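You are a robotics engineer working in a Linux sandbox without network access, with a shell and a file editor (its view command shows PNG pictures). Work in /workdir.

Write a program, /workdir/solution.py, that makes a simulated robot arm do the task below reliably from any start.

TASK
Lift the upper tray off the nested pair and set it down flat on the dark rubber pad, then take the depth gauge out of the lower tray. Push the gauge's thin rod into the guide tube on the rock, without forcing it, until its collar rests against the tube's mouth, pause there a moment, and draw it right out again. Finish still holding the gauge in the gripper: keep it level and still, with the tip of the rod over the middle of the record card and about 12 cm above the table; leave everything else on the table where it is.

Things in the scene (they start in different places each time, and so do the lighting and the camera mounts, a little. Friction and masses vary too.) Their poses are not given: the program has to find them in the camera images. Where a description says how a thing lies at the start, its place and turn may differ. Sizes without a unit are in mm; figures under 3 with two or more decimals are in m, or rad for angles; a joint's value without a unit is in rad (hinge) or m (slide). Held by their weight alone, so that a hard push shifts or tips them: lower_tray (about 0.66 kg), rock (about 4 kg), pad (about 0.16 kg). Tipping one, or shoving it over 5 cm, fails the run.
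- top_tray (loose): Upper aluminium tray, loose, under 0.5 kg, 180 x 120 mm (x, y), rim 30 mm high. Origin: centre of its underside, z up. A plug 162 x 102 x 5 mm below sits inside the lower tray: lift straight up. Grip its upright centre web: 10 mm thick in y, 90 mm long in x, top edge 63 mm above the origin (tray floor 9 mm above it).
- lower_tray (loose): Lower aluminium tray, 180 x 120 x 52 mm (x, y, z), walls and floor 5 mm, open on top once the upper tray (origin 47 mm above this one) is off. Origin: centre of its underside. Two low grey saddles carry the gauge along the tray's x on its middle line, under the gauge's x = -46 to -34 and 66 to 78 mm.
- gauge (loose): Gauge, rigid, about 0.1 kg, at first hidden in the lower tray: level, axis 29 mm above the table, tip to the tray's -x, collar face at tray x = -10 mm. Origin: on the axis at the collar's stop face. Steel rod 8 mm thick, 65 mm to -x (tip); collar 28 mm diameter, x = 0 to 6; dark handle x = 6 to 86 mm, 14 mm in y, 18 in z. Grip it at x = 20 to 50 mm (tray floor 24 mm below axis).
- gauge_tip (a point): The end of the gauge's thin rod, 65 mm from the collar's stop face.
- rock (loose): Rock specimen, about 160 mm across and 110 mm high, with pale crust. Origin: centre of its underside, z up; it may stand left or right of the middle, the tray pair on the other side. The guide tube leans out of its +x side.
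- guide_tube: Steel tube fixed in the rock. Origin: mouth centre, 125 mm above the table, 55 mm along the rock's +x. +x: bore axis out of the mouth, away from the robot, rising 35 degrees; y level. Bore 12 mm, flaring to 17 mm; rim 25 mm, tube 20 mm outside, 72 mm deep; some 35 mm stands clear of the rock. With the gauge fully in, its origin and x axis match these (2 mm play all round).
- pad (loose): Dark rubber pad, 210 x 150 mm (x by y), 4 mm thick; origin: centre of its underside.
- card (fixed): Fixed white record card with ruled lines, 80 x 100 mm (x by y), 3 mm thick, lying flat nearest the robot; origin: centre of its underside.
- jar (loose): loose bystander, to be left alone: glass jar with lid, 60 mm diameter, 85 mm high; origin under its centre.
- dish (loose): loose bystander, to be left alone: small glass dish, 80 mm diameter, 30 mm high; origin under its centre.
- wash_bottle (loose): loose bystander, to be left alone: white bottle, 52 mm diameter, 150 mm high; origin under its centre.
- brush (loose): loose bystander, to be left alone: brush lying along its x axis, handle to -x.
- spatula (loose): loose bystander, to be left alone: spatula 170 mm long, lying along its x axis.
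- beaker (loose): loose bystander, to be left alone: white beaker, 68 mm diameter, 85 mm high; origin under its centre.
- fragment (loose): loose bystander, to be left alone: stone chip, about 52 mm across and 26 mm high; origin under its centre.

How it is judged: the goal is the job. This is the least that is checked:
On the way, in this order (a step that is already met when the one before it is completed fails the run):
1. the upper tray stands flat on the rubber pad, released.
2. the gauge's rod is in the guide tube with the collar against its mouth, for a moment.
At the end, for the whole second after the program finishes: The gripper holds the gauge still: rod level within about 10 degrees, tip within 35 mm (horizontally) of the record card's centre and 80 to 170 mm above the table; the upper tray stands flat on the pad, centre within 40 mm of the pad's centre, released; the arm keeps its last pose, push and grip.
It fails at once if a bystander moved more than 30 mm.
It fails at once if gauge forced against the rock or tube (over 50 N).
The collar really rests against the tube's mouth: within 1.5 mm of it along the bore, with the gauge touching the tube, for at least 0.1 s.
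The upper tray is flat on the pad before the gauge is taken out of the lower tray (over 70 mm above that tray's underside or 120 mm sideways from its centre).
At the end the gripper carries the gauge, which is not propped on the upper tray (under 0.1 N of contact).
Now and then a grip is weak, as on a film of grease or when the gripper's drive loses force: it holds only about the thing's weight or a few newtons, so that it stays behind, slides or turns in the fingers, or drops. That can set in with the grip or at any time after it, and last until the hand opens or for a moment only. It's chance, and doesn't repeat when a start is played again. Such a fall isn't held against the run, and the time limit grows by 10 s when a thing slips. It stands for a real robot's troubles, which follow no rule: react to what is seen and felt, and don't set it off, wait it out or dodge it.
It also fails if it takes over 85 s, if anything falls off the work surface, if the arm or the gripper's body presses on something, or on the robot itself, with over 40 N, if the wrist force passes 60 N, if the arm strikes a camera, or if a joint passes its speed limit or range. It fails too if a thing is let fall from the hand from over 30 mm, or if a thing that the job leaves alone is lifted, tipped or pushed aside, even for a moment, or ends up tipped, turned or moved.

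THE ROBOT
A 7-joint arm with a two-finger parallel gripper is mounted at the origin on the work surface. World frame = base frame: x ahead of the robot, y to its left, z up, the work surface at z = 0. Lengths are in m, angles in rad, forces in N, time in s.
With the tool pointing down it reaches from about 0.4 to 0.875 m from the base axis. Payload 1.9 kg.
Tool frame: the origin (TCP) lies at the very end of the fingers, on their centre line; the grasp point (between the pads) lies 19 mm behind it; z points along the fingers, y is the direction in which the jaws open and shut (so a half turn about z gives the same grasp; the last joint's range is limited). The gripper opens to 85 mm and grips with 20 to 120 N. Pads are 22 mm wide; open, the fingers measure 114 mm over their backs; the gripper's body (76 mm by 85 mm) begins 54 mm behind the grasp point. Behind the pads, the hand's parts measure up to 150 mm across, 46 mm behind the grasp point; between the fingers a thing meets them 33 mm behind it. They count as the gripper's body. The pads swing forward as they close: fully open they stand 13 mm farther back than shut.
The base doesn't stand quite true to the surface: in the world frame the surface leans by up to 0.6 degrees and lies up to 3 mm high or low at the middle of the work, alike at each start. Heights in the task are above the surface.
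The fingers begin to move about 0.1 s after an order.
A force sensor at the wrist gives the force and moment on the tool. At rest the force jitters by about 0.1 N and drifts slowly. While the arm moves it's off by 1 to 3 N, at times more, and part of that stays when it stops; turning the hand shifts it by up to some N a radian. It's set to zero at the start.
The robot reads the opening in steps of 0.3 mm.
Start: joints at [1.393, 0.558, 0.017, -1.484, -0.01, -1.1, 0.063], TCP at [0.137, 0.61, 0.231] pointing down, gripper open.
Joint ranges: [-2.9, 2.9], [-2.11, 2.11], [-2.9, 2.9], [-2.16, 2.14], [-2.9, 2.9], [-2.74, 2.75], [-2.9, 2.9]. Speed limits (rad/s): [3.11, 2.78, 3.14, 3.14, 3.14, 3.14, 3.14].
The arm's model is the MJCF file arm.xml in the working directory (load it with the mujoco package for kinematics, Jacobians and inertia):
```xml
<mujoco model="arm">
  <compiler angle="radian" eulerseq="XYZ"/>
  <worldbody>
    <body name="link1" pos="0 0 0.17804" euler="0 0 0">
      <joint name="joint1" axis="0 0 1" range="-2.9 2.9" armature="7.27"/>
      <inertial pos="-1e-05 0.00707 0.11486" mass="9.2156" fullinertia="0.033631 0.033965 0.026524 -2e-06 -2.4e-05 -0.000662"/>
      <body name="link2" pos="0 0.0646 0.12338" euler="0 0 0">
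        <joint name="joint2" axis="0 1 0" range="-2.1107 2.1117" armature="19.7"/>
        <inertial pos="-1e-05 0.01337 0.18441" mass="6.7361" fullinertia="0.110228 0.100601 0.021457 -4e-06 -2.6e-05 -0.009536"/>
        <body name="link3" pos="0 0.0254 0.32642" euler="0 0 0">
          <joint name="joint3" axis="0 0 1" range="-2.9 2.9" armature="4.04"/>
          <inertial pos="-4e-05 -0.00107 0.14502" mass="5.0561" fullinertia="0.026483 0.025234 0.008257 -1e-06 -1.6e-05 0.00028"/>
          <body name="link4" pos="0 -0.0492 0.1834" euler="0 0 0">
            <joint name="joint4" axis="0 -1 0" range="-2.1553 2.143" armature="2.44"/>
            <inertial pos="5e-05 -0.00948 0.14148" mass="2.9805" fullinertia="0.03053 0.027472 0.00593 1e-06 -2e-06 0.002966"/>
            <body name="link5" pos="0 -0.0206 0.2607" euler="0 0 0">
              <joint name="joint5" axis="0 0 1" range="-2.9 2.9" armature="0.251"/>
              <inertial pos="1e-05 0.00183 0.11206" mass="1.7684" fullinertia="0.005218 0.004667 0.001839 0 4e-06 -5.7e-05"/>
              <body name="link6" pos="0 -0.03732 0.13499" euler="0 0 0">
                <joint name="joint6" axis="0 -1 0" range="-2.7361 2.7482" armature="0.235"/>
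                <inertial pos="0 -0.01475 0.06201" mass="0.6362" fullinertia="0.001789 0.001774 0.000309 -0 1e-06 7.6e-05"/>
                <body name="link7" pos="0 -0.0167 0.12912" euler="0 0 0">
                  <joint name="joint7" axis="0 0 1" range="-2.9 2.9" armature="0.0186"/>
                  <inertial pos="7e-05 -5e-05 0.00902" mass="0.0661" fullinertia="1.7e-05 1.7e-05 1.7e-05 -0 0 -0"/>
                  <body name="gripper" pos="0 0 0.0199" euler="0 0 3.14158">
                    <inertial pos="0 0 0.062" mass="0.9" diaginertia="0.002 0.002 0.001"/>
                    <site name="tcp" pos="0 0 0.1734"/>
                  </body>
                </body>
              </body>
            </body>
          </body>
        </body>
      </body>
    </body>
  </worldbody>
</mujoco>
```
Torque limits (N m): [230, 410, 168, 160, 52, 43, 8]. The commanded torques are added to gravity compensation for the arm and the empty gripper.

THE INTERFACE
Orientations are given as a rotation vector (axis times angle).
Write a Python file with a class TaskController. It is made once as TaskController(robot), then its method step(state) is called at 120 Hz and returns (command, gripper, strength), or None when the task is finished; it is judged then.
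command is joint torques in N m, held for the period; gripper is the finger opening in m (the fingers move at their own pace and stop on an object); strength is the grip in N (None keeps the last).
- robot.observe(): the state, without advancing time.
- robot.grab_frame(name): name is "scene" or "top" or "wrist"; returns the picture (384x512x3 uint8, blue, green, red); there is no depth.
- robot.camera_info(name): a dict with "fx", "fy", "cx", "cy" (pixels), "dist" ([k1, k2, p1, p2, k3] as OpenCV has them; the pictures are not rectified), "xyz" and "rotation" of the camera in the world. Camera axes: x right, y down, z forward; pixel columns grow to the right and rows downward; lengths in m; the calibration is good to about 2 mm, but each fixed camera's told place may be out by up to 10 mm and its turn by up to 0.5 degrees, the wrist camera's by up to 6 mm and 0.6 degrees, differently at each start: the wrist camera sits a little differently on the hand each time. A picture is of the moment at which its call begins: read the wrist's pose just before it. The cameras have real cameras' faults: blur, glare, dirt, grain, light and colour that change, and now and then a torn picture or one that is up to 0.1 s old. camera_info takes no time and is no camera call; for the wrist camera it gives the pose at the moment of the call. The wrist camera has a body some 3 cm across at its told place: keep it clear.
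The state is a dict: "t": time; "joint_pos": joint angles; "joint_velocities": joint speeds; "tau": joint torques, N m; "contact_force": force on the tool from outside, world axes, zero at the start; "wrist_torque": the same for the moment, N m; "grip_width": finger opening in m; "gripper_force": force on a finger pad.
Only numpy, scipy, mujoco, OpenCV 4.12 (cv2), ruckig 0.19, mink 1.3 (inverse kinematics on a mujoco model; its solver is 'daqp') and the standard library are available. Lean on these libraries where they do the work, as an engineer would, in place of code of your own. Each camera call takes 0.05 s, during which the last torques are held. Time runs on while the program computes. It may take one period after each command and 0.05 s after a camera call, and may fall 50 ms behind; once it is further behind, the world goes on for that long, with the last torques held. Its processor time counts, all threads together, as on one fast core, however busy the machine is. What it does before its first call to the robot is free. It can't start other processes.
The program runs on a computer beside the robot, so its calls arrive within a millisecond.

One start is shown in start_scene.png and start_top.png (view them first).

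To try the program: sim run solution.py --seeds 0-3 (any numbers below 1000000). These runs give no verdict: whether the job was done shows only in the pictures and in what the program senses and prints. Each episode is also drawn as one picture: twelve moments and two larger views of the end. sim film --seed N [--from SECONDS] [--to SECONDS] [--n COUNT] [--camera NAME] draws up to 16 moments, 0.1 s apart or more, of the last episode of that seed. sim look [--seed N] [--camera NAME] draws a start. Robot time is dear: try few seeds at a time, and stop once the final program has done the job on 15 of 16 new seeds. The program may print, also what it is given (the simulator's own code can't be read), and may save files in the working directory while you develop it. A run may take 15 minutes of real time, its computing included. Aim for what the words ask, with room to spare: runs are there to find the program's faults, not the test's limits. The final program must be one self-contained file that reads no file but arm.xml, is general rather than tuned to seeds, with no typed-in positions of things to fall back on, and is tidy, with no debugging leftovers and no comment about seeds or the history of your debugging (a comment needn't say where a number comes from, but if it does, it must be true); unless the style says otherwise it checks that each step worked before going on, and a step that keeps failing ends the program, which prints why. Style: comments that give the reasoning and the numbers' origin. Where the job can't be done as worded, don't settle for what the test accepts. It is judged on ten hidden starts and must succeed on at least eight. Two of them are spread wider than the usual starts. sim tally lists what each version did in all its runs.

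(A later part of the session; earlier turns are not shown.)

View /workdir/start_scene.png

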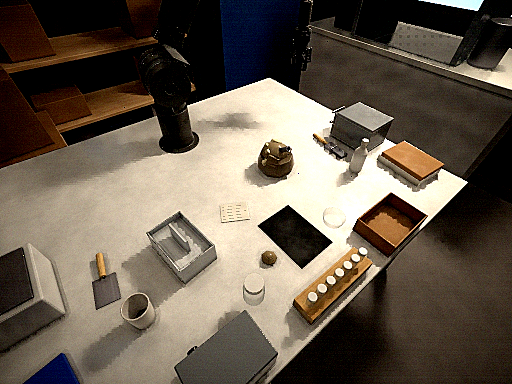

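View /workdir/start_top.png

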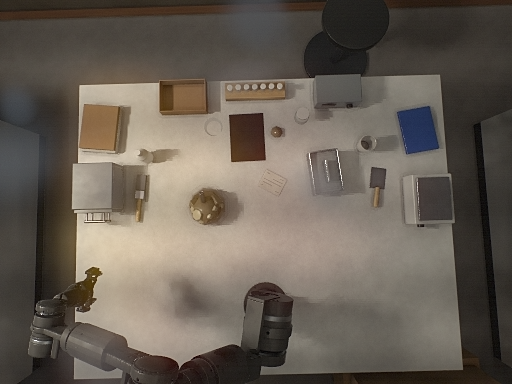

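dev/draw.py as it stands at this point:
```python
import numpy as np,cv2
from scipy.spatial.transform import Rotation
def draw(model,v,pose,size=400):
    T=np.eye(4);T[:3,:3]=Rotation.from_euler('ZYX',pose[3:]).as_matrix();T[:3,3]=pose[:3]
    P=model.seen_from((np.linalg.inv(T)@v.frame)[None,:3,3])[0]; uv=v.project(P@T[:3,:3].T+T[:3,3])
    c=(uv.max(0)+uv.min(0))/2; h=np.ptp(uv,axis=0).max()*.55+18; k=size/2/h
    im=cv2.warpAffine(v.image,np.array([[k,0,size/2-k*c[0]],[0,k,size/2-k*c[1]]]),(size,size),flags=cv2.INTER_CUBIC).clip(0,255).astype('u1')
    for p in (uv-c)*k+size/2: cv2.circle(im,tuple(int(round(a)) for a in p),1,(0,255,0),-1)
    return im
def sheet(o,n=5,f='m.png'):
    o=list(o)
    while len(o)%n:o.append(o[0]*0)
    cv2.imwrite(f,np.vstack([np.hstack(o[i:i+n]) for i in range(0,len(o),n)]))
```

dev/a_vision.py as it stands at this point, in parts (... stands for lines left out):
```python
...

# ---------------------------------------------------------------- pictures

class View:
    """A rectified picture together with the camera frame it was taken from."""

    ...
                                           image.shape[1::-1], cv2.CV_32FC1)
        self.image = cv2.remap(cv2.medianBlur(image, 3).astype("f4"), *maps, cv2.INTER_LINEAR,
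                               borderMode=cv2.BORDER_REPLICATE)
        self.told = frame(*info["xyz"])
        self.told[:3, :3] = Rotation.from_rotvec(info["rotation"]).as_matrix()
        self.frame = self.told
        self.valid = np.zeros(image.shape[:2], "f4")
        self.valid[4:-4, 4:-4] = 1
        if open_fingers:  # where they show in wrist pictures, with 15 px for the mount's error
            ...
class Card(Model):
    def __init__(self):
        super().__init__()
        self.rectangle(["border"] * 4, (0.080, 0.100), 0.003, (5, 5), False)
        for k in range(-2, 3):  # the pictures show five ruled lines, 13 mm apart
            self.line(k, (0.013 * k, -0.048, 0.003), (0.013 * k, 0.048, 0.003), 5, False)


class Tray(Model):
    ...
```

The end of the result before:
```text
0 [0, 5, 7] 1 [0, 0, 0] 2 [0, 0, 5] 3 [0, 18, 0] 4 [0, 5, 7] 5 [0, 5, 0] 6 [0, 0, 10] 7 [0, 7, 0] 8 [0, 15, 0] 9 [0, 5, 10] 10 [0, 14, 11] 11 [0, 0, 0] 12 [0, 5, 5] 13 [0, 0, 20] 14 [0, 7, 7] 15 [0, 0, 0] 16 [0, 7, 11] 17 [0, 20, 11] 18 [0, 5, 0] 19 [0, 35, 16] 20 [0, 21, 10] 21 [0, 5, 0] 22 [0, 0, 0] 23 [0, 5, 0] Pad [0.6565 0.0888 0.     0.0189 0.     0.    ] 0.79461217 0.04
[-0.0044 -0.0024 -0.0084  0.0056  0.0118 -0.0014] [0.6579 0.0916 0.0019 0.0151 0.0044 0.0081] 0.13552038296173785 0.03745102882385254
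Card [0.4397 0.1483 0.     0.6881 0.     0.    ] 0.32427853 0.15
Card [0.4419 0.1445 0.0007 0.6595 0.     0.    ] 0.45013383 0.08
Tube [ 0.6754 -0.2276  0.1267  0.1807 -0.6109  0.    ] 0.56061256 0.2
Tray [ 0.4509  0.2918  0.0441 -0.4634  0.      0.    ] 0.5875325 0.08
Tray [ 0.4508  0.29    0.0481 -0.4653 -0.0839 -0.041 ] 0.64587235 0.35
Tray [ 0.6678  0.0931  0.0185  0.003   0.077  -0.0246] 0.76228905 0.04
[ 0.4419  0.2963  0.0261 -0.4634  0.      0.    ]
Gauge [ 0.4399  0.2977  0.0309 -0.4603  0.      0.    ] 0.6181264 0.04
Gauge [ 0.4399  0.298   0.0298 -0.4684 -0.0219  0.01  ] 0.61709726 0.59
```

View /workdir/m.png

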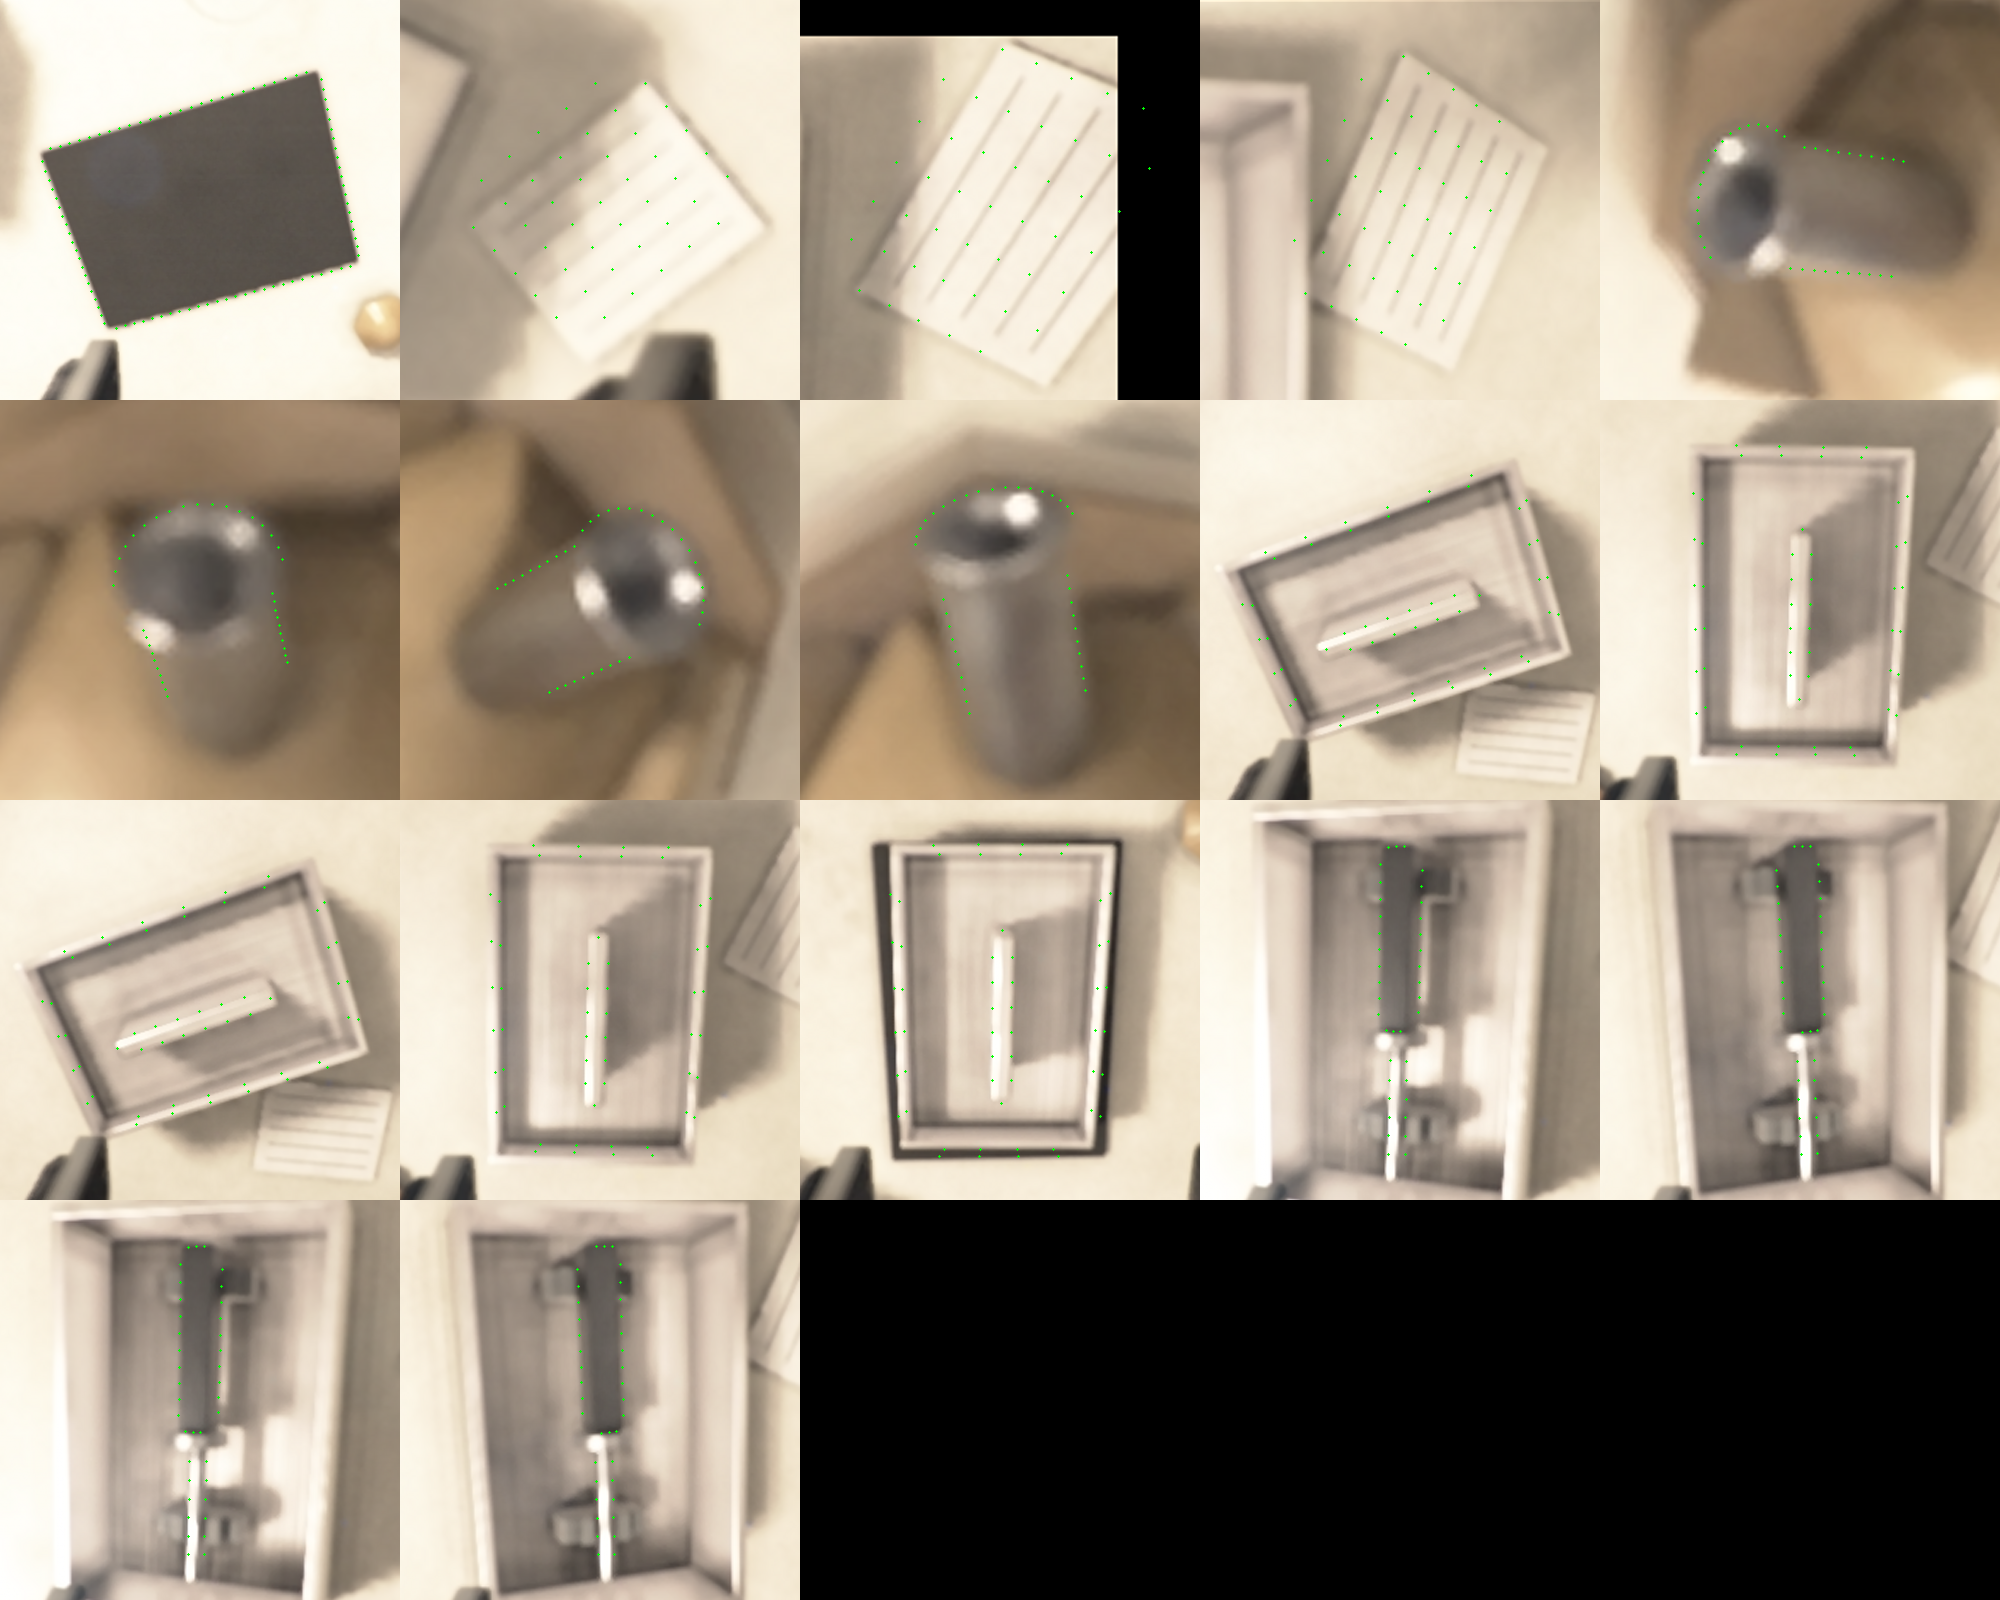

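```bash
cd /workdir; python - <<'E'
s=open('dev/a_vision.py').read()
s=s.replace('''            self.line(k, (0.013 * k, -0.048, 0.003), (0.013 * k, 0.048, 0.003), 5, False)
''','''            for side in (-1, 1):  # blurred, a line is a dark strip about 4 mm wide
                x = 0.013 * k + 0.002 * side
                self.line(k, (x, -0.050 * side, 0.003), (x, 0.050 * side, 0.003), 5, True)
''')
s=s.replace('''        self.rectangle(["border"] * 4, (0.080, 0.100), 0.003, (5, 5), False)
''','''        self.rectangle(["border"] * 4, (0.080, 0.100), 0.003, (5, 5), False)
        for x in (-0.02, 0, 0.02):  # the ruling's grain draws the search in from farther than its lines do
            self.line(("grain", x), (x, -0.055, 0.003), (x, 0.055, 0.003), 4, False)
''')
open('dev/a_vision.py','w').write(s)
E
cat > dev/b_arm.py <<'E'


# ---------------------------------------------------------------- the arm

PERIOD = 1 / 120
TOOL_IN_HAND = np.diag([1.0, -1.0, -1.0, 1.0])
SENSOR_HEIGHT = 0.1734  # the wrist moment is about the flange, this far behind the TCP in arm.xml
# Joint friction, fitted to the torques that free moves took: N m, and N m s / rad.
DRY_FRICTION = np.array([14.2, 22.2, 10.3, 13.8, 4.2, 2.0, 0.56])
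VISCOUS_FRICTION = np.array([13.0, 21.0, 9.0, 9.3, 1.6, 0.9, 0.27])
BANDWIDTH = 26.0  # rad/s, well under the 120 Hz command rate
OPEN = 0.085


class Arm:
    """Joint servo and motions. Motions are generators that yield once per control period."""

    def __init__(self):
        self.model = mujoco.MjModel.from_xml_path("arm.xml")
        self.data = mujoco.MjData(self.model)
        self.configuration = mink.Configuration(self.model)
        self.reach_task = mink.FrameTask("tcp", "site", 1.0, 0.3)
        # The spare joint keeps the elbow up, weakly, so that it gives way at a joint's limit.
        self.elbow_task = mink.PostureTask(self.model, [0, 0, 0.002, 0, 0, 0, 0], gain=0.3)
        self.elbow_task.set_target(np.zeros(7))
        self.limits = [mink.ConfigurationLimit(self.model, min_distance_from_limits=0.05)]
        self.q = None
        self.velocity, self.acceleration, self.integral = np.zeros((3, 7))
        self.wrench, self.zero = np.zeros((2, 6))
        self.opening, self.strength = OPEN, 60.0
        self.parked = False
        self.emptied_at = None  # where the hand was when its fingers shut on nothing

    def sense(self, state):
        self.state, self.time, self.width = state, state["t"], state["grip_width"]
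        self.data.qpos[:], self.data.qvel[:] = state["joint_pos"], self.velocity
        mujoco.mj_forward(self.model, self.data)
        tool = np.eye(4)
        tool[:3, :3], tool[:3, 3] = self.data.site_xmat[0].reshape(3, 3), self.data.site_xpos[0]
        self.hand = tool @ TOOL_IN_HAND
        if self.q is None:
            self.q, self.target = np.array(state["joint_pos"]), self.hand
        self.wrench += 0.3 * (np.r_[state["contact_force"], state["wrist_torque"]] - self.wrench)
        self.force, self.moment = np.split(self.wrench - self.zero, 2)
        if self.width > 0.005:
            self.emptied_at = None
        elif self.emptied_at is None:
            self.emptied_at = self.hand

    def torque(self):
        if self.parked:
            return np.zeros(7)
        error = self.q - self.state["joint_pos"]
        wanted = (self.acceleration + BANDWIDTH ** 2 * error
                  + 1.7 * BANDWIDTH * (self.velocity - self.state["joint_velocities"]))
        inertial = np.zeros(7)
        mujoco.mj_mulM(self.model, self.data, inertial, wanted)
        # Dry friction is offset in the direction the joint ought to go, which at rest is that of the
        # error. Only 90 % of it: the remainder keeps a joint at rest from chattering.
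        self.integral = np.clip(self.integral * 0.99 + np.clip(error / 0.001, -1, 1) * 0.006, -0.3, 0.3)
        dry = 0.9 * np.tanh((self.velocity + 12 * error) / 0.005) + self.integral
        return inertial + DRY_FRICTION * dry + VISCOUS_FRICTION * self.velocity

    def solve(self, hand, q, rounds=25):
        """Joint angles near q for a hand frame, and whether they reach it."""
        self.configuration.update(q)
        self.reach_task.set_target(mink.SE3.from_matrix(hand @ TOOL_IN_HAND))
        for _ in range(rounds):
            change = mink.solve_ik(self.configuration, [self.reach_task, self.elbow_task], 1.0, "daqp",
                                   damping=1e-6, limits=self.limits)
            self.configuration.integrate_inplace(capped(change, 0.4), 1.0)
            error = np.linalg.norm(self.reach_task.compute_error(self.configuration))
            if error < 3e-5:
                break
        return self.configuration.q.copy(), error < 5e-4

    def reaches(self, hand):
        x, y, _, yaw = pose_of(hand)[:4]
        bearing = np.arctan2(y, x)
        elbow_up = [np.clip(bearing, -2, 2), 0.6, 0, -1.5, 0, -1.0, np.clip(wrap(bearing - yaw), -2.8, 2.8)]
        q, reached = self.solve(hand, np.array(elbow_up))
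        return reached and q[3] < -0.45  # keep clear of a straight elbow

    def wait(self, seconds):
        end = self.time + seconds
        while self.time < end:
            yield

    def park(self):
        """Command no torque, so that joint friction keeps the arm still while the program is busy."""
        self.parked = True
        yield
        self.parked = False

    def tare(self):
        yield from self.wait(0.12)
        readings = []
        for _ in range(12):
            readings.append(self.wrench.copy())
            yield
        self.zero = np.mean(readings, 0)
        yield

    def move(self, goal, seconds=0.3):
        """Go in a straight line, from rest to rest, taking at least the given time."""
        yield from self.park()
        start, end = pose_of(self.target), pose_of(goal)
        for pose in (start, end):  # turn the way round that stays inside the last joint's range
            bearing = np.arctan2(pose[1], pose[0])
            pose[3] = bearing + wrap(pose[3] - bearing)
        shares, joints = np.linspace(0, 1, 14), [self.q]
        for share in shares[1:]:
            pose = start + share * (end - start)
            # A chord may cut inside the arm's nearest reach: bow it outwards then.
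            for bow in 1 + np.sin(np.pi * share) * np.arange(0, 0.4, 0.02):
                q, reached = self.solve(frame(*pose[:2] * bow, *pose[2:]), joints[-1])
                if reached:
                    break
            else:
                raise Failure(f"the arm cannot reach {pose.round(3)}")
            joints.append(q)
        path = CubicSpline(shares, joints)
        # A minimum-jerk move peaks at 1.875 times the mean speed and 5.8 distance / time^2.
        # Held to 2 rad/s (the lowest limit is 2.78), 6 rad/s^2 and 1.6 m/s^2.
        sweep, distance = abs(path(np.linspace(0, 1, 60), 1)).max(), np.linalg.norm(end[:3] - start[:3])
        seconds = max(seconds, 1.875 * sweep / 2, np.sqrt(5.8 * max(sweep / 6, distance / 1.6)))
        yield from self.park()
        ticks = int(seconds / PERIOD) + 1
        for x in np.arange(1, ticks + 1) / ticks:
            share = x ** 3 * (10 - 15 * x + 6 * x * x)
            rate, surge = 30 * (x - x * x) ** 2 / seconds, 60 * (x - x * x) * (1 - 2 * x) / seconds ** 2
            self.q, self.velocity = path(share), path(share, 1) * rate
            self.acceleration = path(share, 2) * rate ** 2 + path(share, 1) * surge
            yield
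        self.target = goal

    def glide(self, rule, timeout):
        """Follow rule() -> (TCP velocity, spin) until it returns None. False if time ran out first."""
        end, twist, finished = self.time + timeout, np.zeros(6), False
        while True:
            wanted = None if finished or self.time > end else rule()
            finished = finished or (wanted is None and self.time <= end)
            if wanted is None and abs(twist).max() < 0.002:
                break
            change = (0 if wanted is None else np.concatenate(wanted)) - twist
            twist += np.r_[capped(0.5 * change[:3], 0.8 * PERIOD), 0.3 * change[3:]]  # at most 0.8 m/s^2
            target = self.target.copy()
            target[:3, 3] += twist[:3] * PERIOD
            target[:3, :3] = Rotation.from_rotvec(twist[3:] * PERIOD).as_matrix() @ target[:3, :3]
            q, reached = self.solve(target, self.q, 3)
            if not reached or abs(q - self.q).max() > 2 * PERIOD:
                raise Failure("the arm came to the end of its reach")
            self.target, self.velocity, self.q = target, (q - self.q) / PERIOD, q
            yield
        self.velocity = np.zeros(7)
        return finished

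    def feel(self, direction, distance, speed, force):
        """Advance until something pushes back with the given force; False if nothing did."""
        start, touched = self.target[:3, 3], False

        def rule():
            nonlocal touched
            left = distance - (self.target[:3, 3] - start) @ direction
            touched = -self.force @ direction > force
            if not touched and left > 0.0002:
                return direction * min(speed, 0.004 + 8 * left), np.zeros(3)

        yield from self.glide(rule, 1 + distance / speed)
        return touched

    def grip(self, strength):
        """Shut the fingers, giving way as they centre themselves and swing forward."""
        self.opening, self.strength = 0.0, strength
        widths = []

        def rule():
            widths.append(self.width)
            if len(widths) < 45 or np.ptp(widths[-30:]) > 0.0007:
                return capped(0.001 * beyond(self.force, 2.5), 0.01), np.zeros(3)

        yield from self.glide(rule, 2.0)

    def release(self, opening):
        self.opening, end = opening, self.time + 1.0
        while self.width < opening - 0.003 and self.time < end:
            yield
E
cat > dev/c_task.py <<'E'


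# ---------------------------------------------------------------- the job

DOWN = np.array([0.0, 0.0, -1.0])
TRAVEL_HEIGHT = 0.19  # clears the tallest thing, the 150 mm bottle
TRAY_CARRY_HEIGHT = 0.105  # the tray's plug then clears the 85 mm jar and beaker
WEB_GRIP = 0.028  # TCP above the tray's origin: the pads cover the web's top 35 mm
HANDLE_GRIP = 0.035  # the middle of the stretch of handle meant for gripping
STAND_OFF = ROD_LENGTH + 0.012  # collar to mouth when the rod's tip is just clear
PUSH = 7.0  # N along the bore: well above the sensor's error, far below the 50 N of "forcing"
ATTEMPTS = 4


class Slip(Exception):
    """The gauge is not where it should be in the fingers."""


class TaskController:
    def __init__(self, robot):
        self.robot, self.arm = robot, Arm()
        self.arm.sense(robot.observe())
        self.mount = np.eye(4)  # correction to the wrist camera's told frame
        self.job = self.run()

    def step(self, state):
        self.arm.sense(state)
        try:
            next(self.job)
        except StopIteration:
            return None
        except Failure as failure:
            self.report(f"giving up: {failure}")
            return None
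        return self.arm.torque(), self.arm.opening, self.arm.strength

    def report(self, text):
        print(f"{self.arm.time:5.1f} s  {text}")

    def run(self):
        yield from self.arm.park()
        pad, rock, tray = survey(self.picture("top"), self.picture("scene"))
        self.camera_in_hand = np.linalg.inv(self.arm.hand) @ camera_frame(self.robot.camera_info("wrist"))
        overview = yield from self.measure_pad(pad)
        yield from self.measure_card(overview)
        yield from self.measure_tube(rock)
        yield from self.move_tray(tray)
        yield from self.use_gauge()
        self.report("done")

    # ------------------------------------------------------------ looking

    def picture(self, camera):
        """The median of three frames, which outvotes a torn or stale one."""
        info = self.robot.camera_info(camera)
        image = np.sort([self.robot.grab_frame(camera) for _ in range(3)], axis=0)[1]
        view = View(info, image, open_fingers=camera == "wrist" and self.arm.width > 0.07)
        if camera == "wrist":
            view.frame = view.told @ self.mount
        return view

    def snap(self):
        yield from self.arm.wait(0.1)  # a picture may be this old
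        yield from self.arm.park()
        return self.picture("wrist")

    def look(self, point, distance, yaw, pitch=0.0, roll=0.0):
        """Take a picture with the point just above the open fingers, from above all obstacles."""
        self.arm.opening = OPEN
        if self.arm.target[2, 3] < TRAVEL_HEIGHT - 0.03:
            yield from self.arm.move(at_height(self.arm.target, TRAVEL_HEIGHT - 0.02))
        for easing in (1, 0.7, 0.4, 0):  # less tilt, if the wrist would be out of reach
            camera = frame(0, 0, 0, yaw, pitch * easing, roll * easing) @ self.camera_in_hand
            ray = camera[:3, :3] @ [0.05, -0.10, 0.99]
            lowest = (TRAVEL_HEIGHT - 0.02 + camera[2, 3] - point[2]) / -ray[2]
            place = point[:3] - camera[:3, 3] - ray * max(distance, lowest)
            if easing == 0:
                radius = np.hypot(*place[:2])
                place[:2] *= np.clip(radius, 0.45, 0.78) / radius
            hand = frame(*place, yaw, pitch * easing, roll * easing)
            if self.arm.reaches(hand):
                break
        yield from self.arm.move(hand)
        return (yield from self.snap())

    def on_table(self, x, y, height, yaw=0.0, pitch=0.0):
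        """The pose of something at a height above the table, whose plane the pad gave."""
        normal = self.pad[:3, 2]
        z = self.pad[2, 3] - normal[:2] @ ([x, y] - self.pad[:2, 3])
        lean = self.pad @ frame(yaw=yaw - pose_of(self.pad)[3], pitch=pitch)
        return np.r_[x, y, z + height, pose_of(lean)[3:]]

    def measure_pad(self, rough):
        """Calibrate the wrist camera. Turning the hand shows the mount's error across the fingers,
        tilting it the error along them, and a far view tells a turned mount from a shifted one."""
        overview = yield from self.look(np.array([0.53, 0, 0]), 0.48, 0, -0.1)  # the near half of the work
        views = [overview]
        for extra in ([(1.1, 0.2), (1.1, -0.5), (-1.1, -0.5), (-1.1, 0.2)], [(-0.5, -0.1), (0.5, -0.1)]):
            for yaw, pitch in extra:
                views.append((yield from self.look(rough, 0.3, yaw, pitch)))
            pad, _ = locate(PAD, views[-1:], rough, [0.04, 0.04, 0, 0.15, 0, 0], 1000)
            self.mount, pad, misfit = calibrate(views, pad)
            if misfit < 0.6:
                self.pad = frame(*pad)
                return overview
        raise Failure("the wrist camera's views of the pad do not agree")

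    def measure_card(self, overview):
        # The card lies nearest the robot; the second and third looks cover the overview's sides.
        for side in (0, 0.15, -0.15):
            middle = self.on_table(0.48, side, 0)
            view = (yield from self.look(middle, 0.4, 0)) if side else overview
            card, _ = locate(CARD, [view], middle, [0.14, 0.24, 0, np.pi / 2, 0, 0], 40000)
            view = yield from self.look(card, 0.3, 0)
            card, score = locate(CARD, [view], card, [0.05, 0.05, 0, np.pi / 2, 0, 0], 15000)
            if score > 0.25:
                self.card = card
                return
        raise Failure("the record card was not found")

    def measure_tube(self, rock):
        """From above the tube's heading shows best; the views from either side give its height."""
        for turn in (0, 0.3):
            guess = self.on_table(rock[0] + MOUTH_OUT, rock[1], MOUTH_HEIGHT, 0, BORE_PITCH)
            views = [(yield from self.look(guess, 0.22, turn, -0.1))]
            tube, _ = locate(TUBE, views, guess, [0.05, 0.07, 0, 0.9, 0, 0], 15000)
            for side in np.sign(rock[1]) * np.array([1, -1]):
                views.append((yield from self.look(tube, 0.2, tube[3], -0.1, -0.4 * side)))
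            guess = self.on_table(*tube[:2], MOUTH_HEIGHT, tube[3], BORE_PITCH)
            tube, score = locate(TUBE, views, guess, [0.01, 0.01, 0.005, 0.2, 0, 0])
            if score > 0.25:
                self.tube = frame(*tube)
                self.rock = (frame(*tube[:4]) @ frame(-MOUTH_OUT))[:2, 3]
                return
        raise Failure("the guide tube was not found")

    # ------------------------------------------------------------ the upper tray

    def move_tray(self, rough):
        views = []
        for roll in np.sign(rough[1]) * np.array([0.25, -0.2]):
            views.append((yield from self.look(rough + [0, 0, TRAY_RIM, 0, 0, 0], 0.3, rough[3], -0.1, roll)))
        tray, score = locate(TRAY, views, self.on_table(*rough[:4]), [0.04, 0.04, 0.002, 0.2, 0, 0], 6000)
        if score < 0.25:
            raise Failure("the trays were not found")
        self.lower_tray = frame(*tray) @ frame(z=-TRAY_NESTED)
        for _ in range(ATTEMPTS):
            left_at = yield from self.carry_tray(frame(*tray))
            tray = yield from self.find_tray(pose_of(left_at))
            x, y, z, _, pitch, roll = pose_of(np.linalg.inv(self.pad) @ frame(*tray))
            # Within 22 mm the whole plug is on the rubber. Lying on anything would raise or tilt it.
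            if max(abs(x), abs(y)) < 0.022 and z < PAD_TOP + TRAY_PLUG + 0.008 and np.hypot(pitch, roll) < 0.1:
                self.report(f"tray on the pad, {1000 * np.hypot(x, y):.0f} mm off its centre")
                return
            self.report("the tray is not on the pad: gripping it again")
        raise Failure("the upper tray could not be set on the pad")

    def carry_tray(self, tray):
        """One try at taking the tray to the pad. Returns about where it was left."""
        arm, grasp = self.arm, tray @ frame(z=WEB_GRIP)
        arm.opening = 0.045
        yield from arm.move(grasp @ frame(z=0.055))
        yield from arm.tare()
        if not (yield from arm.feel(-grasp[:3, 2], 0.055, 0.07, 8)):
            yield from arm.grip(70)
        left_at = tray
        if 0.007 < arm.width < 0.013:
            height = max(TRAY_CARRY_HEIGHT, tray[2, 3] + 0.04) + WEB_GRIP
            yield from arm.move(at_height(arm.target, height), 0.7)
            view = yield from self.snap()
            held = pose_of(arm.hand @ frame(z=-WEB_GRIP))
            seen, _ = locate(TRAY, [view], held - [0, 0, 0.03, 0, 0, 0], [0.006, 0.006, 0.035, 0, 0, 0], 500)
            if arm.emptied_at is None and held[2] - seen[2] < 0.008:
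                left_at = yield from self.set_tray_down()
            else:
                self.report("the tray did not come up with the hand")
                yield from arm.tare()
                yield from arm.feel(DOWN, max(seen[2] - tray[2, 3], 0), 0.04, 5)
        yield from arm.release(0.045)
        yield from arm.move(at_height(arm.target, TRAVEL_HEIGHT - 0.02))
        return left_at

    def set_tray_down(self):
        arm = self.arm
        flip = np.pi * (self.pad[:3, 0] @ arm.target[:3, 0] < -0.5)
        goal = self.pad @ frame(z=PAD_TOP + TRAY_PLUG + WEB_GRIP, yaw=flip)
        yield from arm.move(at_height(goal, arm.target[2, 3]))
        if arm.emptied_at is None:
            # A tray that has slid can hang up to 35 mm low, so feel the way from above that.
            yield from arm.move(goal @ frame(z=0.038))
            yield from arm.tare()
            if not (yield from arm.feel(DOWN, 0.034, 0.04, 5)):
                yield from arm.feel(DOWN, 0.012, 0.012, 5)
        return (arm.hand if arm.emptied_at is None else arm.emptied_at) @ frame(z=-WEB_GRIP)

    def find_tray(self, guess):
        """Look for it flat on the pad first; otherwise it may lie anyhow near the guess."""
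        flat = self.on_table(*guess[:2], PAD_TOP + TRAY_PLUG, guess[3])
        views = [(yield from self.look(flat + [0, 0, TRAY_RIM, 0, 0, 0], 0.33, guess[3], -0.1))]
        tray, score = locate(TRAY, views, flat, [0.015, 0.015, 0.002, 0.1, 0, 0], 1000)
        if score > 0.4 and np.linalg.norm(tray[:2] - self.pad[:2, 3]) < 0.02:
            return tray
        guess = self.on_table(*guess[:2], 0.03, guess[3])
        views = [(yield from self.look(guess, 0.48, guess[3], -0.1))]
        tray, _ = locate(TRAY, views, guess, [0.14, 0.16, 0.025, 0.7, 0.25, 0.45], 120000)
        for roll in (0.3, -0.3):
            views.append((yield from self.look(tray + [0, 0, TRAY_RIM, 0, 0, 0], 0.33, tray[3], -0.1, roll)))
        tray, score = locate(TRAY, views, self.on_table(*tray[:2], 0.035, tray[3]),
                             [0.03, 0.04, 0.035, 0.15, 0.4, 0.6], 50000)
        if score < 0.25:
            raise Failure("the upper tray was not found again")
        return tray

    # ------------------------------------------------------------ the gauge

    def use_gauge(self):
        left_at, sounded = self.lower_tray @ frame(*GAUGE_IN_TRAY), False
        for _ in range(ATTEMPTS):
            model, gauge = yield from self.find_gauge(pose_of(left_at))
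            try:
                yield from self.pick_gauge(model, frame(*gauge))
                if not sounded:
                    yield from self.insert()
                    sounded = True
                if self.in_tube():
                    yield from self.withdraw()
                yield from self.present()
                return
            except Slip as slip:
                self.report(f"{slip}: gripping it again")
                left_at = yield from self.let_go()
        raise Failure("the gauge could not be held")

    def resting_poses(self, near):
        """The ways the gauge can rest near a pose whose height and tilt are known beforehand."""
        saddles = pose_of(self.lower_tray @ frame(*GAUGE_IN_TRAY))
        if np.linalg.norm(near[:3] - self.tube[:3, 3]) < 0.04:
            yield GAUGE, pose_of(self.tube @ frame(0.01)), [0.015, 0.015, 0.012, 0.07, 0.07, 0]
        elif np.linalg.norm(near[:2] - saddles[:2]) < 0.04:
            for flip in (0, np.pi):
                x, y, _, yaw = pose_of(self.lower_tray @ frame(yaw=flip) @ frame(*GAUGE_IN_TRAY))[:4]
                yield GAUGE, self.on_table(x, y, GAUGE_IN_TRAY[2], yaw), [0.02, 0.02, 0.004, 0.15, 0, 0]
        else:
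            for model in (GAUGE, GAUGE_ON_SIDE):  # on its collar and the butt of its handle
                droop = (COLLAR_RADIUS - model.height / 2) / (HANDLE_END - HANDLE_START)
                yield (model, self.on_table(*near[:2], COLLAR_RADIUS + 0.001, near[3], droop),
                       [0.025, 0.025, 0.005, 0.3, 0, 0])

    def find_gauge(self, guess):
        """Measure the gauge where it was left or, if it is not there, search round about."""
        found = yield from self.measure_gauge(guess)
        for dx, dy in ((0, 0), (-0.12, 0.1), (-0.12, -0.1), (0.12, 0)):
            if found:
                break
            middle = self.on_table(guess[0] + dx, guess[1] + dy, 0.022, 0, 0.06)
            view = yield from self.look(middle, 0.42, np.arctan2(middle[1], middle[0]), -0.1)
            gauge, score = locate(GAUGE, [view], middle, [0.2, 0.24, 0.01, np.pi, 0, 0], 200000)
            if score > 0.3:
                found = yield from self.measure_gauge(gauge)
        if not found:
            raise Failure("the gauge was not found")
        return found

    def measure_gauge(self, guess):
        """Its model and pose, from a view on either side of it; None if it does not show."""
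        bearing = np.arctan2(guess[1], guess[0])
        yaw = bearing + wrap(guess[3] - bearing, np.pi)
        views = []
        for roll in np.sign(guess[1]) * np.array([0.35, -0.35]):
            views.append((yield from self.look((frame(*guess) @ frame(0.02))[:3, 3], 0.24, yaw, -0.15, roll)))
        fits = [(model, *locate(model, views, pose, spread)) for model, pose, spread in self.resting_poses(guess)]
        model, gauge, score = max(fits, key=lambda fit: fit[2])
        # It may lean on something instead; believe that only if it fits clearly better.
        leaning, better = locate(model, views, gauge, [0.02, 0.02, 0.04, 0.2, 0.5, 0], 10000)
        if better > score + 0.08:
            gauge, score = leaning, better
        return (model, gauge) if score > 0.35 else None

    def plan_grasp(self, gauge):
        """Choose the hand's frame on the gauge, and the gauge's frame when it is home in the tube.

        The tube faces away from the robot, so a square grip would bring the wrist nearer the base
        than the elbow can fold. The hand therefore leans towards the butt, as little as will do;
        rolling the gauge about its rod gains more room still.
        """
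        above_table = gauge[2, 3] - self.on_table(*gauge[:2, 3], 0)[2]
        # How far below the axis the fingers may go: 5 mm short of the lower tray's floor when the
        # gauge is on its saddles, 2 mm short of whatever else it lies on.
        room = 0.019 if above_table > 0.025 and abs(gauge[2, 0]) < 0.02 or above_table > 0.1 else 0.0095
        outwards = -np.sign(self.tube[1, 3])
        for lean, roll in np.radians([(16, 0), (22, 0), (22, 15), (26, 25), (8, 0), (8, 25), (0, 25), (0, 40)]):
            depth = (room - 0.011 * np.sin(lean)) / np.cos(lean)  # a pad's corner is 11 mm off centre
            grasp = frame(HANDLE_GRIP, pitch=lean) @ frame(z=-depth)
            home = self.tube @ frame(roll=roll * outwards)
            if all(self.arm.reaches(f @ grasp) for f in (gauge, at_height(gauge, TRAVEL_HEIGHT),
                                                         home @ frame(-0.015), home @ frame(0.13))):
                return grasp, home
        raise Failure("no grip on the gauge is in reach")

    def gauge_now(self):
        return self.arm.hand @ np.linalg.inv(self.grasp)

    def gap(self):
        """From the collar to the tube's mouth, along the bore."""
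        return (self.gauge_now()[:3, 3] - self.tube[:3, 3]) @ self.tube[:3, 0]

    def in_tube(self):
        x, y, z = (np.linalg.inv(self.tube) @ self.gauge_now())[:3, 3]
        return -0.02 < x < ROD_LENGTH - 0.015 and np.hypot(y, z) < 0.012

    def pick_gauge(self, model, gauge):
        arm = self.arm
        self.model, self.picked_from, self.butt_seen = model, gauge, None
        self.grasp, self.home = self.plan_grasp(gauge)
        goal = gauge @ self.grasp
        arm.opening = 0.04
        above = goal @ frame(z=0.03)
        yield from arm.move(at_height(above, max(above[2, 3] + 0.03, 0.13)))
        yield from arm.move(above)
        yield from arm.tare()
        yield from arm.feel(-goal[:3, 2], 0.03, 0.05, 6)
        yield from arm.grip(70)
        if abs(arm.width - model.width) > 0.005:
            raise Slip("the fingers missed the gauge's handle")
        # The jaws centre and square the handle; its place along them stays as it was seen.
        x, _, z, _, lean, _ = pose_of(np.linalg.inv(gauge) @ arm.hand)
        self.grasp = frame(x, 0, z, pitch=lean)
        yield from self.check_hold()
        if not self.in_tube():
            yield from arm.move(frame(z=0.02) @ arm.target)
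            yield from self.check_hold()
            yield from arm.move(at_height(arm.target, TRAVEL_HEIGHT))

    def check_hold(self):
        """The wrist camera sees the handle's butt, which moves if the gauge slides or turns."""
        view = yield from self.snap()
        if self.arm.emptied_at is not None:
            raise Slip("the gauge left the fingers")
        butt = peak_offsets(edge_profiles(self.model, view, self.gauge_now(), 14)[3][self.model.butt].mean(0)[None])[0]
        self.report(f"butt {butt:.1f}")

    def slide(self, direction, end, hold=0.4):
        """Move the gauge along its rod, in (-1) or out (+1), giving way to the tube on all sides.

        Returns True if it is stopped for the hold time before the gap gets to the end value.
        """
        arm, gaps, stopped = self.arm, [], False
        limit = PUSH if direction < 0 else 2 * PUSH

        def rule():
            nonlocal stopped
            gauge, gap = self.gauge_now(), self.gap()
            axis = gauge[:3, 0]
            resistance = -direction * arm.force @ axis
            gaps.append(gap if resistance > 0.3 * limit else np.nan)
            ticks = int(hold / PERIOD)
            stopped = len(gaps) > ticks and np.ptp(gaps[-ticks:]) < 0.0004
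            if stopped or direction * (gap - end) > 0:
                return None
            # Going in, it is slow where the tip meets the mouth and where the collar does.
            speed = 0.04 if direction > 0 or 0.007 < gap < ROD_LENGTH - 0.01 else 0.014
            speed = np.clip(0.002 * (limit - resistance) if resistance > 2.5 else speed, -0.01, speed)
            # Turning about the middle of the engaged rod frees it when it binds at both ends.
            pivot = gauge[:3, 3] - axis * (min(gap, ROD_LENGTH) + ROD_LENGTH) / 2
            sensor = arm.hand[:3, 3] + SENSOR_HEIGHT * arm.hand[:3, 2]
            moment = arm.moment + np.cross(sensor - pivot, arm.force)
            spin = capped(0.25 * beyond(moment - axis * (moment @ axis), 0.15), 0.06) * (gap < 0.045)
            aside = capped(0.0015 * beyond(arm.force - axis * (arm.force @ axis), 1.8), 0.01)
            return direction * speed * axis + aside + np.cross(spin, arm.hand[:3, 3] - pivot), spin

        finished = yield from arm.glide(rule, 7.0)
        return stopped or not finished

    def insert(self):
        arm = self.arm
        if not self.in_tube():
            yield from arm.move(frame(z=0.04) @ self.home @ frame(STAND_OFF) @ self.grasp)
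        # The flare catches a tip up to 4.5 mm off. If it meets the rim instead, try round about.
        for y, z in 0.005 * np.array([(0, 0), (0, 1), (0, -1), (1, 0), (-1, 0)]):
            if not self.in_tube():
                yield from arm.move(self.home @ frame(STAND_OFF, y, z) @ self.grasp)
                yield from self.check_hold()
                yield from arm.tare()
            stopped = yield from self.slide(-1, -0.006)
            if not stopped:
                raise Slip("the collar met no stop")
            gap = self.gap()
            if gap < 0.004:
                yield from self.slide(-1, -0.006, hold=0.6)
                yield from self.check_hold()
                self.report(f"collar on the mouth, {1000 * gap:+.1f} mm from where the camera put it")
                return
            self.report(f"the rod stopped {1000 * gap:.0f} mm short")
            yield from self.check_hold()
            if (yield from self.slide(+1, STAND_OFF - 0.003)):
                raise Failure("the rod is stuck")
        raise Slip("the rod does not find the bore")

    def withdraw(self):
        for gap in (0.025, STAND_OFF):  # look once while the tube could still carry the gauge
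            if (yield from self.slide(+1, gap)):
                raise Failure("the rod is stuck in the tube")
            if self.in_tube():
                yield from self.check_hold()
        # Carry on along the bore, so that even a gauge that lags in the fingers comes right out.
        yield from self.arm.move(frame(*0.05 * self.tube[:3, 0]) @ self.arm.target)

    def present(self):
        """Hold the tip 12 cm over the card, with the handle pointing clear of the rock."""
        x, y = self.card[:2]
        for turn in (0, 0.3, -0.3, 0.6, -0.6, 0.9, -0.9):
            tip = frame(*self.on_table(x, y, 0.12, np.arctan2(y, x) + turn))
            goal = tip @ frame(ROD_LENGTH) @ self.grasp
            spots = [(tip @ frame(along))[:2, 3] for along in (0.1, 0.15)]
            if np.linalg.norm(spots - self.rock, axis=1).min() > 0.15 and self.arm.reaches(goal):
                break
        else:
            raise Failure("there is no room over the card")
        yield from self.arm.move(at_height(goal, TRAVEL_HEIGHT))
        yield from self.check_hold()
        yield from self.arm.move(goal, 0.7)
        yield from self.check_hold()
        yield from self.arm.wait(0.1)

    def let_go(self):
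        """Put the gauge down where it can be gripped afresh. Returns about where it is."""
        arm = self.arm
        if self.in_tube():
            if arm.emptied_at is None:
                yield from self.slide(-1, 0)
            left_at = self.tube
        elif np.linalg.norm((self.gauge_now() - self.picked_from)[:3, 3]) < 0.04:
            left_at = self.picked_from
            yield from arm.feel(DOWN, max((self.gauge_now() - left_at)[2, 3], 0), 0.03, 6)
        else:
            if arm.emptied_at is None:
                yield from self.lay_down()
            hand = arm.hand if arm.emptied_at is None else arm.emptied_at
            x, y, _, yaw = pose_of(hand @ np.linalg.inv(self.grasp))[:4]
            left_at = frame(*self.on_table(x, y, COLLAR_RADIUS, yaw))
        yield from arm.release(0.04)
        yield from arm.move(arm.target @ frame(z=0.06))
        return left_at

    def lay_down(self):
        """Lay the gauge on the barest patch of table in front of the robot."""
        arm = self.arm
        things = np.array([self.pad[:2, 3], self.lower_tray[:2, 3], self.rock])
        spots = [frame(*self.on_table(r * np.cos(b), r * np.sin(b), COLLAR_RADIUS, b, 0.06))
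                 for r in (0.33, 0.36, 0.39, 0.42) for b in np.linspace(-0.6, 0.6, 13)]
        spots.sort(key=lambda s: -np.linalg.norm(things - (s @ frame(0.05))[:2, 3], axis=1).min())
        goal = next((s @ self.grasp for s in spots if arm.reaches(s @ self.grasp)), None)
        if goal is None:
            raise Failure("there is nowhere to lay the gauge down")
        yield from arm.move(at_height(arm.target, max(arm.target[2, 3], TRAVEL_HEIGHT + 0.05)))
        yield from arm.move(at_height(goal, TRAVEL_HEIGHT + 0.05))
        if arm.emptied_at is None:
            # The lightest grip lets the table turn a dangling gauge level; its tip may be 0.1 m down.
            yield from arm.move(frame(z=0.1) @ goal)
            yield from arm.tare()
            arm.strength = 20
            yield from arm.feel(DOWN, 0.1, 0.04, 8)
E
python - <<'E'
s=open('/workdir/dev/a_vision.py').read()
s=s.replace('''        self.told = frame(*info["xyz"])
        self.told[:3, :3] = Rotation.from_rotvec(info["rotation"]).as_matrix()
        self.frame = self.told
''','''        self.frame = self.told = camera_frame(info)
''').replace('''class View:''','''def camera_frame(info):
    return frame(*info["xyz"], *Rotation.from_rotvec(info["rotation"]).as_euler("ZYX"))


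class View:''')
open('/workdir/dev/a_vision.py','w').write(s)
E
cat > dev/wrap.py <<'E'

import pickle as _pk, traceback as _tb
np.set_printoptions(linewidth=200,suppress=True,precision=4)
_V=[];_F=[];_L=[];_H=[]
_vi=View.__init__
def _init(s,info,image,open_fingers=False):
    _vi(s,info,image,open_fingers); s.idx=len(_V); _V.append((info,image,open_fingers))
View.__init__=_init
_loc=locate
def locate(model,views,guess,spread,count=3000):
    p,s=_loc(model,views,guess,spread,count); name=[k for k,v in globals().items() if v is model][0]
    _F.append((name,[v.idx for v in views],np.array(guess),spread,count,p,s,_C.arm.time)); return p,s
_TC=TaskController
class TaskController(_TC):
    def __init__(s,r):
        global _C; _C=s; super().__init__(r)
    def check_hold(s):
        try: yield from super().check_hold()
        finally: _H.append((len(_V)-1,s.gauge_now(),s.arm.time))
    def fault(s,out): return out
    def step(s,st):
        try: out=super().step(st)
        except Exception: _tb.print_exc(); print(_tb.format_exc()); out=None
        a=s.arm
        rel=(np.linalg.inv(s.tube)@s.gauge_now()) if hasattr(s,'grasp') else np.eye(4)
        _L.append(np.r_[st['t'],a.q-st['joint_pos'],a.force,a.moment,st['grip_width'],st['gripper_force'],a.hand[:3,3],rel[:3,3],rel[1:3,0],st['joint_pos'],st['contact_force'],a.opening])
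        if out is None or (st['t']>84.5 and not hasattr(s,'dumped')):
            s.dumped=1
            tag='%06d'%(int(abs(_V[0][0]['xyz'][0])*1e9)%1000000)
            _pk.dump(dict(V=_V,F=_F,L=np.array(_L),H=_H,S={k:v for k,v in s.__dict__.items() if isinstance(v,np.ndarray)}),open(f'data/r_{tag}.pkl','wb')); print('TAG',tag)
        return out and s.fault(out)
E
cat > dev/go.sh <<'E'
#!/bin/bash
cd /workdir; cat dev/a_vision.py dev/b_arm.py dev/c_task.py > solution.py; cat solution.py dev/wrap.py $2 > dev/logged.py
sim run dev/logged.py --seeds $1 > log.txt; grep -v TAG log.txt | sed 's/(forces smoothed.*limit)//'
python - <<'P'
import re,os
for b in re.split(r'(?m)^(?=seed \d+:)',open('log.txt').read()):
    m=re.match(r'seed (\d+):.*?TAG (\d+)',b,re.S)
    if m: os.rename(f'data/r_{m[2]}.pkl',f'data/run{m[1]}.pkl')
P
E
chmod +x dev/go.sh
cat > dev/rv.py <<'E'
import sys,pickle; sys.path.insert(0,'.')
from solution import *; from draw import *
import solution as S
np.set_printoptions(linewidth=220,suppress=True,precision=4)
def load(s):
    D=pickle.load(open(f'data/run{s}.pkl','rb')); V=[View(*v) for v in D['V']]
    for v in V[2:]: v.frame=v.told@D['S']['mount']
    return D,V
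if __name__=='__main__':
    D,V=load(sys.argv[1]); o=[]
    print('mount',pose_of(D['S']['mount']),'pad',pose_of(D['S']['pad']),D['S']['pad'][:3,2])
    for n,idx,g,sp,c,p,s,t in D['F']:
        print('%.1f'%t,n,idx,p,'%.2f'%s); o+=[draw(getattr(S,n),V[i],p,320) for i in idx]
    for i,g,t in D['H']: o.append(draw(GAUGE,V[i],pose_of(g),320))
    sheet(o,6)
E
bash dev/go.sh 1; python dev/rv.py 1
```

View /workdir/m.png

```text
seed 1: ran (23.31 s, 0.93 s of it while the program computed)
  peaks : {'wrist_N': 1.66, 'joint_speed': 0.62}
  printed:
     21.8 s  giving up: the record card was not found
seed 1 drawn, picture: /workdir/pics/film_28_1.png
1 run
mount [ 0.0048 -0.0012  0.0007  0.0078 -0.0005  0.0054] pad [ 0.7117  0.0233 -0.003  -0.0997  0.0008  0.0071] [ 0.0001 -0.0072  1.    ]
15.5 PAD [6] [ 0.7153  0.0274  0.     -0.0959  0.      0.    ] 0.79
15.5 CARD [2] [ 0.4534  0.0954 -0.0031  0.6049  0.0001  0.0072] 0.29
17.1 CARD [7] [ 0.4382  0.0902 -0.0031  0.658   0.0001  0.0072] 0.23
18.0 CARD [8] [ 0.438   0.0902 -0.0021  0.659   0.0001  0.0072] 0.29
19.1 CARD [9] [ 0.4349  0.0951 -0.0021  0.6536  0.0001  0.0072] 0.24
20.4 CARD [10] [ 0.4299  0.0819 -0.0042  0.6187  0.0001  0.0072] 0.27
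21.8 CARD [11] [ 0.4359  0.0935 -0.0042  0.5749  0.0001  0.0072] 0.23
```

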